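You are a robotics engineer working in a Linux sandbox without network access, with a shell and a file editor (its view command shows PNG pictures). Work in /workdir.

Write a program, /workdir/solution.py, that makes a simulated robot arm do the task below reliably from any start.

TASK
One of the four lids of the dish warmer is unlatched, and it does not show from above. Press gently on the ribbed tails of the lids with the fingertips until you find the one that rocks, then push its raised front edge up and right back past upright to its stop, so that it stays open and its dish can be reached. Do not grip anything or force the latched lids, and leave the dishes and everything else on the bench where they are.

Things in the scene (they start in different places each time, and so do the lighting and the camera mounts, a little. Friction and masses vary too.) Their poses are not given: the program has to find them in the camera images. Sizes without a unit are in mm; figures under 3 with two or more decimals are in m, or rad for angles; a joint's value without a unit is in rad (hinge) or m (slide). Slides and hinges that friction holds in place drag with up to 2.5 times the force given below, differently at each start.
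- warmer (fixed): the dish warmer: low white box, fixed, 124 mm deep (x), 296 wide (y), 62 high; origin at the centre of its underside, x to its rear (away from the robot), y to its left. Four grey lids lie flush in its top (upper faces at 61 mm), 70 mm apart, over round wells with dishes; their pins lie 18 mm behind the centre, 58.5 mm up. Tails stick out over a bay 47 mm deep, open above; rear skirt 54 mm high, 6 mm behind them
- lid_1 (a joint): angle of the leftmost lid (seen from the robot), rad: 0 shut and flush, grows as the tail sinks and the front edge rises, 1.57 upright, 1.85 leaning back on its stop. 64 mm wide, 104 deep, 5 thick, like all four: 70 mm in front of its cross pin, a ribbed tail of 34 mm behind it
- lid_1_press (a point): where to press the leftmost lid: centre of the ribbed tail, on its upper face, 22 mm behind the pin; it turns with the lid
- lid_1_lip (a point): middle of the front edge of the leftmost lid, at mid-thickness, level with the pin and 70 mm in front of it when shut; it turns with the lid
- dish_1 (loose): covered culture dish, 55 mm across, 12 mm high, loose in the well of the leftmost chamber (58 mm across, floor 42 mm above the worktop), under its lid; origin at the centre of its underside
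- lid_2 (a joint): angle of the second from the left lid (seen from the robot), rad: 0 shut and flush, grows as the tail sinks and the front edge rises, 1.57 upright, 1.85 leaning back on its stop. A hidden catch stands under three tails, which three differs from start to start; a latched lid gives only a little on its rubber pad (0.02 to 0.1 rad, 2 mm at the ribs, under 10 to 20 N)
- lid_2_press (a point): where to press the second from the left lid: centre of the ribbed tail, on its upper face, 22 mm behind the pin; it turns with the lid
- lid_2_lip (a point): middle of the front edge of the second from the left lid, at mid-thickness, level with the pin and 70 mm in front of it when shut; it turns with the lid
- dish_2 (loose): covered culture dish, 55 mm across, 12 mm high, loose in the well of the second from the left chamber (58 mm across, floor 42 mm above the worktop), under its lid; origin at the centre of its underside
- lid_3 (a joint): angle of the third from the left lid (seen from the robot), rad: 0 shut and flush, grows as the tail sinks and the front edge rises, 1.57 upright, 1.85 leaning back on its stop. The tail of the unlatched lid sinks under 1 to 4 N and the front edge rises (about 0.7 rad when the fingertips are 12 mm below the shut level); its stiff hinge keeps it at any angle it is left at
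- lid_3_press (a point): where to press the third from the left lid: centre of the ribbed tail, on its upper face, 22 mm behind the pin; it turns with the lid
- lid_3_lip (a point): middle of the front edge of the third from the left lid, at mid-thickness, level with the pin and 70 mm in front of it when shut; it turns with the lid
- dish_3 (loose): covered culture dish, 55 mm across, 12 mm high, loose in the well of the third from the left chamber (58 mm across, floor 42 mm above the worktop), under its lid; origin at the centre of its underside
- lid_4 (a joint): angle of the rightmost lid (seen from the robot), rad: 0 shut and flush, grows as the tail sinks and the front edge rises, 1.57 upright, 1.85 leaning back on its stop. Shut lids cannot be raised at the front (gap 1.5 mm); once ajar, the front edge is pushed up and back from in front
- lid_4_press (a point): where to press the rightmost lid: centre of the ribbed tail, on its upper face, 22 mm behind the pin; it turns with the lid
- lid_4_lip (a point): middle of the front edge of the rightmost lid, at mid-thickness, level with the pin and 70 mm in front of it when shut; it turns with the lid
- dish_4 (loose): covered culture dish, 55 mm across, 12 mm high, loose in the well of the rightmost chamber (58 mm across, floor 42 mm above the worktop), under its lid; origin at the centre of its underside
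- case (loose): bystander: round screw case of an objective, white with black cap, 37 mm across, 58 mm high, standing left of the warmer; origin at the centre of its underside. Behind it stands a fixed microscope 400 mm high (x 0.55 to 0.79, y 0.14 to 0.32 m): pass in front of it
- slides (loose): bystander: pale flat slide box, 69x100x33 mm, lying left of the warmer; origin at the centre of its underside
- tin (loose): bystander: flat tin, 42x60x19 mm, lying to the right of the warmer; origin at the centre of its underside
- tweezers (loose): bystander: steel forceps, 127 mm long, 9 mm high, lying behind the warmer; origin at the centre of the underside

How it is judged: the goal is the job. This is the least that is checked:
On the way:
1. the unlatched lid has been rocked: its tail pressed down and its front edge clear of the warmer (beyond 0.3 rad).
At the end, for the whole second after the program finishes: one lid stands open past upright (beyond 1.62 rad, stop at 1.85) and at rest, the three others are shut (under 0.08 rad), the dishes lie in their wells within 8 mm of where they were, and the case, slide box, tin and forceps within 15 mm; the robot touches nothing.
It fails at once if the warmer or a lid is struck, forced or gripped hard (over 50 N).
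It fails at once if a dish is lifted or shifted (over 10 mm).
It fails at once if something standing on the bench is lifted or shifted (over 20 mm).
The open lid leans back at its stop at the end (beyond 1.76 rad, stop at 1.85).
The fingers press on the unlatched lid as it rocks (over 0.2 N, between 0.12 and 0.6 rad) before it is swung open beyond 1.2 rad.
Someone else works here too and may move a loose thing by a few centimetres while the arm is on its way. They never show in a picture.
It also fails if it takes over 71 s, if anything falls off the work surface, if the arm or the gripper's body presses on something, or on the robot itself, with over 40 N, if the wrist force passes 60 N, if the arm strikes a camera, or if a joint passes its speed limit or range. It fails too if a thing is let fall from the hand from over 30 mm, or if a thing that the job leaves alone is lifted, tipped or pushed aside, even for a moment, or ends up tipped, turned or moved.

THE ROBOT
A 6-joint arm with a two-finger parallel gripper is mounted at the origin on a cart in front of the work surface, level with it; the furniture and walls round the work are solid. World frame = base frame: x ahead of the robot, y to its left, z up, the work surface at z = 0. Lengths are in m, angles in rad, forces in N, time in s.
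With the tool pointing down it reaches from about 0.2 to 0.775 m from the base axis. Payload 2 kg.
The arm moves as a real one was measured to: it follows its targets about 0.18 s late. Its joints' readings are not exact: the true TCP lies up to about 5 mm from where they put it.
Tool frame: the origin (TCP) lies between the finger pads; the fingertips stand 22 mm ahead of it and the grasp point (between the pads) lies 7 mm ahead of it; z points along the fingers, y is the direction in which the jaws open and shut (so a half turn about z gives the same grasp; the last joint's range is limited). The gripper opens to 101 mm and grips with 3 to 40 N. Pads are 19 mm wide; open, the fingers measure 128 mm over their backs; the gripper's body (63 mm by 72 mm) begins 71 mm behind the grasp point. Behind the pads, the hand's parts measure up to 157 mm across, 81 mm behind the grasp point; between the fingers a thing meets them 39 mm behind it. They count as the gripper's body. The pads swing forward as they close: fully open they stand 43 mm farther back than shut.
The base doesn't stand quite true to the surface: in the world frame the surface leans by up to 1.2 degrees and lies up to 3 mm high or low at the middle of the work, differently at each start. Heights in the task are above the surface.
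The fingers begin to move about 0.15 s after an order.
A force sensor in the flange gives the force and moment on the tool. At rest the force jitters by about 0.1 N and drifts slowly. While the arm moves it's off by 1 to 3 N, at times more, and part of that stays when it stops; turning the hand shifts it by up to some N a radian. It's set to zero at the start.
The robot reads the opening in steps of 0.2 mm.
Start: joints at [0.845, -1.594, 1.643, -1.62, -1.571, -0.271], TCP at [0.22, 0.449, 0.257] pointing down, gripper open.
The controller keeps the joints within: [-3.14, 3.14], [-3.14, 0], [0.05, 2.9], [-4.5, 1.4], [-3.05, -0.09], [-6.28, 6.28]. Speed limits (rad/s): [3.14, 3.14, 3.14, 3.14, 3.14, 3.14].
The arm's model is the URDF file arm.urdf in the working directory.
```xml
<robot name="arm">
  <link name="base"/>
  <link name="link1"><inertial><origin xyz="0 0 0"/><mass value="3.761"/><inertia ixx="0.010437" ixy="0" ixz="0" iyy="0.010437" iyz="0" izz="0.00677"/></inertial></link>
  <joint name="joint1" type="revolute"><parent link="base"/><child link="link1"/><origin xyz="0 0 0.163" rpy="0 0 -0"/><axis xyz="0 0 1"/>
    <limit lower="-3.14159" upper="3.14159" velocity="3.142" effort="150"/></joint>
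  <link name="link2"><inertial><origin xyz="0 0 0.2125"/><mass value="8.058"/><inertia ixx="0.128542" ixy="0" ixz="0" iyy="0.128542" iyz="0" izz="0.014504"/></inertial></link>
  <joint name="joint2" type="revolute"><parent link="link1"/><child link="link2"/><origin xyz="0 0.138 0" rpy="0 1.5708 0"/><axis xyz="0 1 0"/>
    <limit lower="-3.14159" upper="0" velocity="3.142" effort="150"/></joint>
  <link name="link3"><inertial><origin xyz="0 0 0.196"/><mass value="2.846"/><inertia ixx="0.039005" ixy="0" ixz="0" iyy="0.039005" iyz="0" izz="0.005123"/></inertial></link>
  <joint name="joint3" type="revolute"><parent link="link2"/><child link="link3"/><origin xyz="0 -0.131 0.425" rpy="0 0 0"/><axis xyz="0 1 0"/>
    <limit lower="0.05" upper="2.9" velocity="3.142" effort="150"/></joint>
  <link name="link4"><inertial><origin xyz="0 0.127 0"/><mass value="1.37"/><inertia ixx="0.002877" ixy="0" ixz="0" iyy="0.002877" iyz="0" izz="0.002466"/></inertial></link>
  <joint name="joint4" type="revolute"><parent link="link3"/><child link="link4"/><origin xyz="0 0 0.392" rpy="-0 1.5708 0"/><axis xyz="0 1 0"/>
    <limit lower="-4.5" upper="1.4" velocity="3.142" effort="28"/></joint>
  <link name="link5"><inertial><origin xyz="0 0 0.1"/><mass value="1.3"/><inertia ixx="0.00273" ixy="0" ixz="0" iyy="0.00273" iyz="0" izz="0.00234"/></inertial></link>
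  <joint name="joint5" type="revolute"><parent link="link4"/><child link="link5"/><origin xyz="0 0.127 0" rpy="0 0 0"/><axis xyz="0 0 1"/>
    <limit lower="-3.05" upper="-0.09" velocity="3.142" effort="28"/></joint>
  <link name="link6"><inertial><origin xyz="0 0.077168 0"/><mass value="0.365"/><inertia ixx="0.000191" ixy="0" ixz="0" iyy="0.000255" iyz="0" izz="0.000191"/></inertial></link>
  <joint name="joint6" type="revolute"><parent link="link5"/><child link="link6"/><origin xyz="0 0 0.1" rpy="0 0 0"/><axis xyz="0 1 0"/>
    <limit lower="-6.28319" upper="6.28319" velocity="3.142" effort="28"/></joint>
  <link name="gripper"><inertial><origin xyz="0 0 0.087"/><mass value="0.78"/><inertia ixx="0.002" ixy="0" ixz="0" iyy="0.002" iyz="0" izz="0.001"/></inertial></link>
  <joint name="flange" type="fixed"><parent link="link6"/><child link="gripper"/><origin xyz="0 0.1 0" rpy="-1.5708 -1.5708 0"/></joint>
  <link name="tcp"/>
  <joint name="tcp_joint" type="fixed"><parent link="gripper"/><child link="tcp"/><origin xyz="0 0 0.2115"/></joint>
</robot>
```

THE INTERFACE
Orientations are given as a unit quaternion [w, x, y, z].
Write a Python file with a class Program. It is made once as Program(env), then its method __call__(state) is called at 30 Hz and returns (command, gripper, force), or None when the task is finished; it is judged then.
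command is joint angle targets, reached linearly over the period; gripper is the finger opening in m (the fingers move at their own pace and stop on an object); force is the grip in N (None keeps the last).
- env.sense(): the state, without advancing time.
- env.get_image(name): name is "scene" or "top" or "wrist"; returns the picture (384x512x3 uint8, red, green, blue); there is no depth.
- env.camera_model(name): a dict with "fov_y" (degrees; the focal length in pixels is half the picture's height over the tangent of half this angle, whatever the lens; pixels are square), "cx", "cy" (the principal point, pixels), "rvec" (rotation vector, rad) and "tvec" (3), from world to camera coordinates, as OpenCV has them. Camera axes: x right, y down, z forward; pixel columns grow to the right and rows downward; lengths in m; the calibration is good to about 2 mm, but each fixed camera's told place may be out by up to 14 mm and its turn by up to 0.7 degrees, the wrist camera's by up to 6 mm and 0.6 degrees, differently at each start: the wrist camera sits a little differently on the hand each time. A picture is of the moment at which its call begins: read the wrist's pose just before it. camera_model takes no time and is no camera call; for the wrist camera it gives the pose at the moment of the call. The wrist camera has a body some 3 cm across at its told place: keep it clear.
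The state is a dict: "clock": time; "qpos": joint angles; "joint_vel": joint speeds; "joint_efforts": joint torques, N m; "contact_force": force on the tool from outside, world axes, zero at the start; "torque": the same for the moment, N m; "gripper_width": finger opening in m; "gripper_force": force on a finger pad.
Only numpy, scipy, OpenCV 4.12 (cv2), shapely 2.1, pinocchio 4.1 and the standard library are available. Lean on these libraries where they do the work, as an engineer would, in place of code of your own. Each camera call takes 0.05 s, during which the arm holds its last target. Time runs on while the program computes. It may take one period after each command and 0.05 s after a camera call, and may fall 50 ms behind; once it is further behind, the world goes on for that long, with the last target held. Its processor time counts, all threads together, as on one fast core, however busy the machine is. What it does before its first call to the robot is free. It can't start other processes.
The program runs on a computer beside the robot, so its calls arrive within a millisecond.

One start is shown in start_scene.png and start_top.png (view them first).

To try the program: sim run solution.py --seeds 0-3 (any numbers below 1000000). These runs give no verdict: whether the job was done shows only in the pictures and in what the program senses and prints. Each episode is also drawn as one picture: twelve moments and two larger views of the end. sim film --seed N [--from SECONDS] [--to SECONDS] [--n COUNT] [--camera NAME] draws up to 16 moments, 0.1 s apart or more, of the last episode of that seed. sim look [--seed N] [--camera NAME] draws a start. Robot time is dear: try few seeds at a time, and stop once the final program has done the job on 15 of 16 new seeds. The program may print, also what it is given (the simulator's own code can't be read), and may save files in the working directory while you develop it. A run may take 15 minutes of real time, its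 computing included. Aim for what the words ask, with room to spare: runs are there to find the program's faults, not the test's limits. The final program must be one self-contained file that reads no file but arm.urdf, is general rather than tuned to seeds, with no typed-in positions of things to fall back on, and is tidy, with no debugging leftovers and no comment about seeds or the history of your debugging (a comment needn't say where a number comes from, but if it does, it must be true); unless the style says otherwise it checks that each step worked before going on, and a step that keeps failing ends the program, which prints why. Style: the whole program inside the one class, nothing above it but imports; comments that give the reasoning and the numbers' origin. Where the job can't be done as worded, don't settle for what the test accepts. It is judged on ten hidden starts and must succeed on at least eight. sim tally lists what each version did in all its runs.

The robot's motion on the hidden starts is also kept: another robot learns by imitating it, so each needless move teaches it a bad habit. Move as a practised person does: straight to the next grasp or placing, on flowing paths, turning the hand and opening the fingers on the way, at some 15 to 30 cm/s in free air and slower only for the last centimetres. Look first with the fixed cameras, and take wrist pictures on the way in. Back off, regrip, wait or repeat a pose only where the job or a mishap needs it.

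View /workdir/start_scene.png

View /workdir/start_top.png

```bash
cd /workdir; ls -la; sim --help; sim run --help; sim look --help; sim film --help; nproc
```

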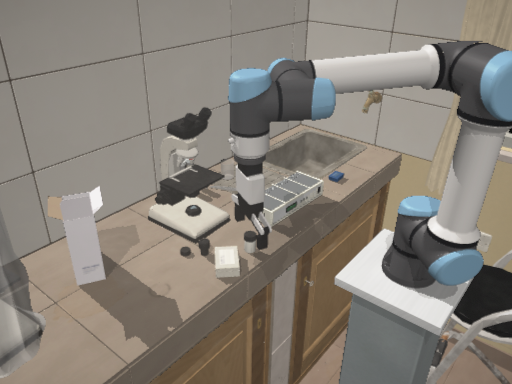

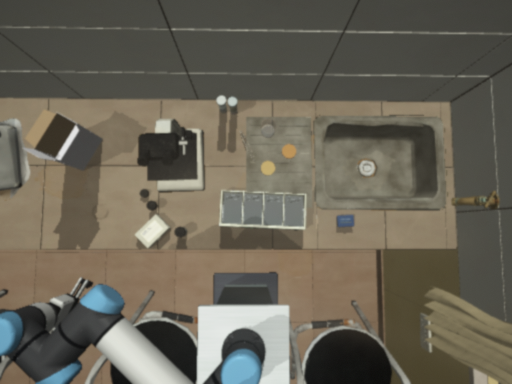

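```text
total 460
drwxr-xr-x  3 agent agent   4096 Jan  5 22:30 .
drwxr-xr-x 23 root  root    4096 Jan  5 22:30 ..
-rw-r--r--  1 agent agent   2854 Jan  1  1970 arm.urdf
drwxr-xr-x  2 agent agent   4096 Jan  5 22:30 pics
-rw-r--r--  1 agent agent 229749 Jan  1  1970 start_scene.png
-rw-r--r--  1 agent agent 217723 Jan  1  1970 start_top.png
usage: sim [-h] {run,look,film,tally} ...

positional arguments:
  {run,look,film,tally}

options:
  -h, --help            show this help message and exit
usage: sim run [-h] [--seeds SEEDS] [--film] program

positional arguments:
  program

options:
  -h, --help     show this help message and exit
  --seeds SEEDS
  --film
usage: sim look [-h] [--seed SEED] [--camera CAMERA]

options:
  -h, --help       show this help message and exit
  --seed SEED
  --camera CAMERA
usage: sim film [-h] [--seed SEED] [--from START] [--to STOP] [--n N]
                [--camera CAMERA]

options:
  -h, --help       show this help message and exit
  --seed SEED
  --from START
  --to STOP
  --n N
  --camera CAMERA
4
```

```bash
cd /workdir; for s in 1 2 3 4 5 6; do sim look --seed $s --camera top; done; sim look --seed 1 --camera wrist; sim look --seed 1; ls pics; sim tally; which python python3; python3 -c "import mujoco"; python3 -c "import matplotlib"
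```

```text
picture: /workdir/pics/look_1.png
picture: /workdir/pics/look_2.png
picture: /workdir/pics/look_3.png
picture: /workdir/pics/look_4.png
picture: /workdir/pics/look_5.png
picture: /workdir/pics/look_6.png
picture: /workdir/pics/look_7.png
picture: /workdir/pics/look_8.png
look_1.png
look_2.png
look_3.png
look_4.png
look_5.png
look_6.png
look_7.png
look_8.png
no runs yet
/bin/python
/bin/python3
Traceback (most recent call last):
  File "<string>", line 1, in <module>
    import matplotlib
ModuleNotFoundError: No module named 'matplotlib'
```

```bash
cd /workdir; python3 -c "
import cv2,numpy as np
ims=[cv2.imread(f'pics/look_{i}.png') for i in range(1,9)]
print([i.shape for i in ims])
cv2.imwrite('m.png',np.vstack([np.hstack(ims[:3]),np.hstack(ims[3:6])]))
"
```

View /workdir/m.png

View /workdir/pics/look_7.png

```text
[(384, 512, 3), (384, 512, 3), (384, 512, 3), (384, 512, 3), (384, 512, 3), (384, 512, 3), (384, 512, 3), (384, 512, 3)]
```

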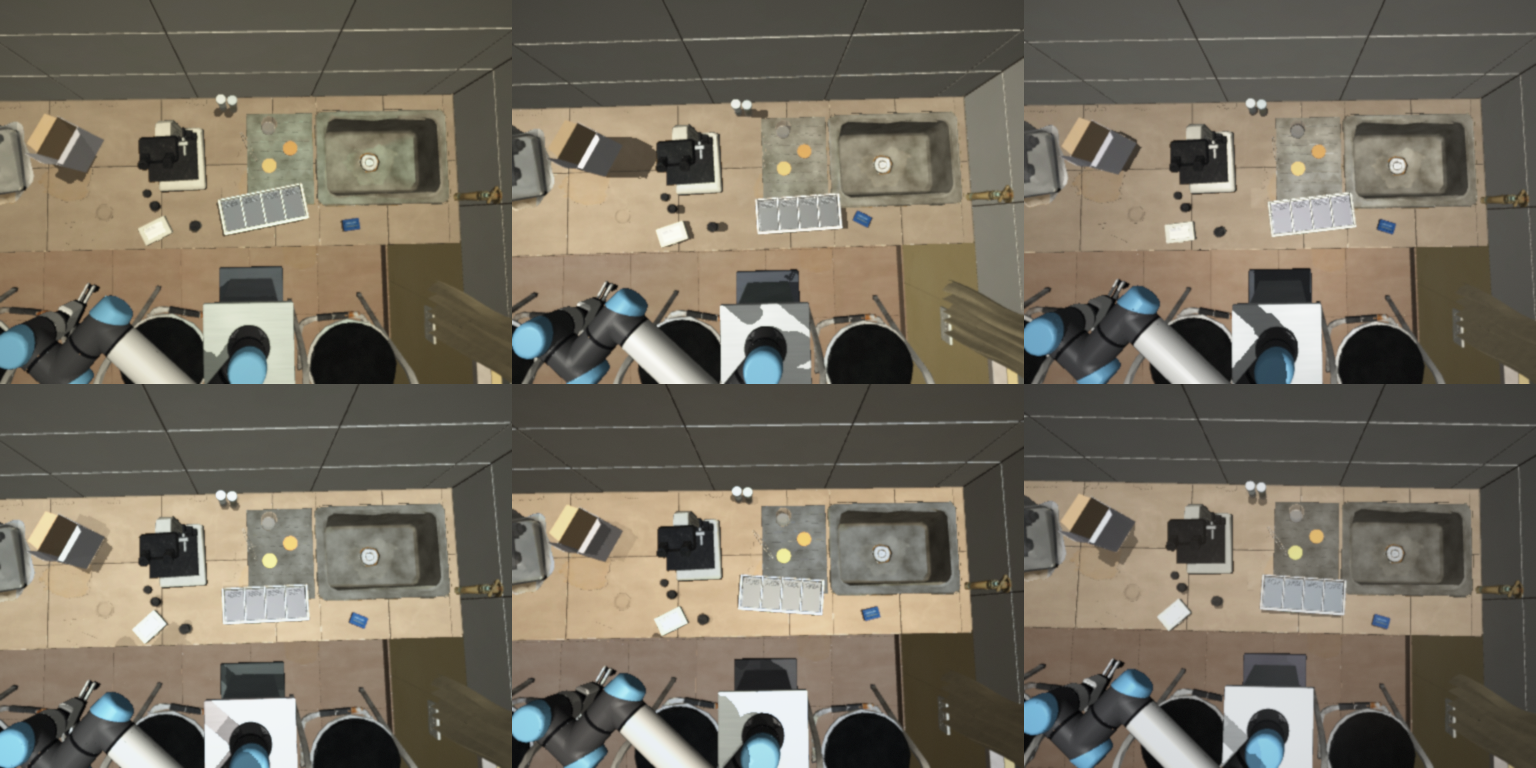

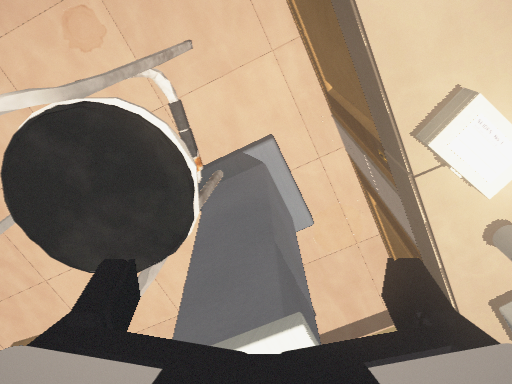

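```bash
cd /workdir; mkdir -p d; cat > p0.py <<'E'
import numpy as np, cv2, pickle, pinocchio as pin, time
class Program:
    def __init__(s, env):
        s.env=env
    def __call__(s, st):
        np.set_printoptions(precision=4,suppress=True)
        m=pin.buildModelFromUrdf('arm.urdf');d=m.createData()
        pin.framesForwardKinematics(m,d,np.array(st['qpos']));T=d.oMf[m.getFrameId('tcp')].homogeneous
        print(st);print(T)
        out={}
        for n in ['top','scene','wrist']:
            c=s.env.camera_model(n);im=s.env.get_image(n);out[n]=(c,im)
            R=cv2.Rodrigues(np.array(c['rvec']))[0];W=np.eye(4);W[:3,:3]=R.T;W[:3,3]=-R.T@np.array(c['tvec'])
            print(n,c);print(W if n!='wrist' else np.linalg.inv(T)@W)
        pickle.dump(out,open(f'd/start_{int(out["top"][1].sum())}.pk','wb'))
        return None
E
sim run p0.py --seeds 0-1; ls d; cat arm.urdf | head -5
```

```text
seed 0: ran (1.45 s)
  peaks (forces smoothed over 0.04 s; joint_speed as a share of its limit): {'wrist_N': 0.02, 'joint_speed': 0.0}
  printed:
    {'clock': 0.0, 'qpos': array([ 0.8447, -1.5939,  1.6435, -1.6203, -1.5708, -0.2714]), 'joint_vel': array([ 0.0012, -0.0006, -0.0021, -0.0006, -0.0017, -0.    ]), 'joint_efforts': array([ -0.0392, -21.7417, -22.4762,  -2.3786,  -0.024 ,   0.0022]), 'contact_force': array([0., 0., 0.]), 'torque': array([-0.    , -0.0005,  0.0003]), 'gripper_force': 0.0, 'gripper_width': 0.100796}
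    [[ 0.4392  0.8984 -0.      0.2196]
     [ 0.8984 -0.4392 -0.0001  0.4491]
     [-0.0001 -0.     -1.      0.257 ]
     [ 0.      0.      0.      1.    ]]
    top {'fov_y': 53.4334983079046, 'cx': 258.7155321116807, 'cy': 190.25671364974642, 'rvec': array([ 2.1688, -2.1763,  0.083 ]), 'tvec': array([-0.0197,  0.5802,  1.3377])}
    [[-0.003  -0.9963  0.0862  0.4627]
     [-0.9999  0.0039  0.0097 -0.0349]
     [-0.01   -0.0862 -0.9962  1.3824]
     [ 0.      0.      0.      1.    ]]
    scene {'fov_y': 46.177458628722015, 'cx': 256.2273380159178, 'cy': 187.29093858306365, 'rvec': array([ 0.7467, -2.3391,  1.3486]), 'tvec': array([0.3951, 0.2185, 1.2892])}
    [[-0.8047 -0.2717  0.5279 -0.3033]
     [-0.593   0.4118 -0.6919  1.0364]
     [-0.0294 -0.8698 -0.4925  0.8366]
     [ 0.      0.      0.      1.    ]]
    wrist {'fov_y': 52.9298460160854, 'cx': 254.72376193001085, 'cy': 190.50339340527296, 'rvec': array([-2.6473,  0.6138,  0.1348]), 'tvec': array([0.0065, 0.3695, 0.6206])}
    [[-0.0009 -0.9081 -0.4187  0.0954]
     [ 1.     -0.0008 -0.0004 -0.006 ]
     [ 0.0001 -0.4187  0.9081 -0.1519]
     [ 0.      0.      0.      1.    ]]
seed 1: ran (1.45 s)
  peaks (forces smoothed over 0.04 s; joint_speed as a share of its limit): {'wrist_N': 0.02, 'joint_speed': 0.0}
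  printed:
    {'clock': 0.0, 'qpos': array([ 0.8447, -1.5939,  1.6434, -1.6203, -1.5708, -0.2713]), 'joint_vel': array([-0.0003,  0.0005, -0.0017, -0.0004,  0.0023,  0.0016]), 'joint_efforts': array([ -0.4448, -20.915 , -22.5276,  -2.4124,  -0.0248,   0.005 ]), 'contact_force': array([0., 0., 0.]), 'torque': array([0.006 , 0.004 , 0.0022]), 'gripper_force': 0.0, 'gripper_width': 0.100796}
    [[ 0.4393  0.8983 -0.      0.2196]
     [ 0.8983 -0.4393  0.      0.4492]
     [-0.     -0.     -1.      0.257 ]
     [ 0.      0.      0.      1.    ]]
    top {'fov_y': 53.4334983079046, 'cx': 258.7155321116807, 'cy': 190.25671364974642, 'rvec': array([ 2.1781, -2.2198,  0.053 ]), 'tvec': array([-0.0188,  0.538 ,  1.3468])}
    [[-0.019  -0.9988  0.0462  0.4748]
     [-0.9998  0.0189 -0.0024 -0.0257]
     [ 0.0016 -0.0462 -0.9989  1.3703]
     [ 0.      0.      0.      1.    ]]
    scene {'fov_y': 46.177458628722015, 'cx': 256.2273380159178, 'cy': 187.29093858306365, 'rvec': array([ 0.8172, -2.3207,  1.3607]), 'tvec': array([0.4491, 0.2336, 1.2819])}
    [[-0.7816 -0.31    0.5412 -0.2703]
     [-0.6237  0.3798 -0.6832  1.0672]
     [ 0.0063 -0.8716 -0.4902  0.8291]
     [ 0.      0.      0.      1.    ]]
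    wrist {'fov_y': 52.9298460160854, 'cx': 254.72376193001085, 'cy': 190.50339340527296, 'rvec': array([-2.6473,  0.6138,  0.1348]), 'tvec': array([0.0065, 0.3695, 0.6206])}
    [[-0.0008 -0.9081 -0.4187  0.0954]
     [ 1.     -0.0007 -0.0004 -0.0059]
     [ 0.0001 -0.4187  0.9081 -0.1519]
     [ 0.      0.      0.      1.    ]]
2 run
start_61585287.pk
start_66677572.pk
<robot name="arm">
  <link name="base"/>
  <link name="link1"><inertial><origin xyz="0 0 0"/><mass value="3.761"/><inertia ixx="0.010437" ixy="0" ixz="0" iyy="0.010437" iyz="0" izz="0.00677"/></inertial></link>
  <joint name="joint1" type="revolute"><parent link="base"/><child link="link1"/><origin xyz="0 0 0.163" rpy="0 0 -0"/><axis xyz="0 0 1"/>
    <limit lower="-3.14159" upper="3.14159" velocity="3.142" effort="150"/></joint>
```

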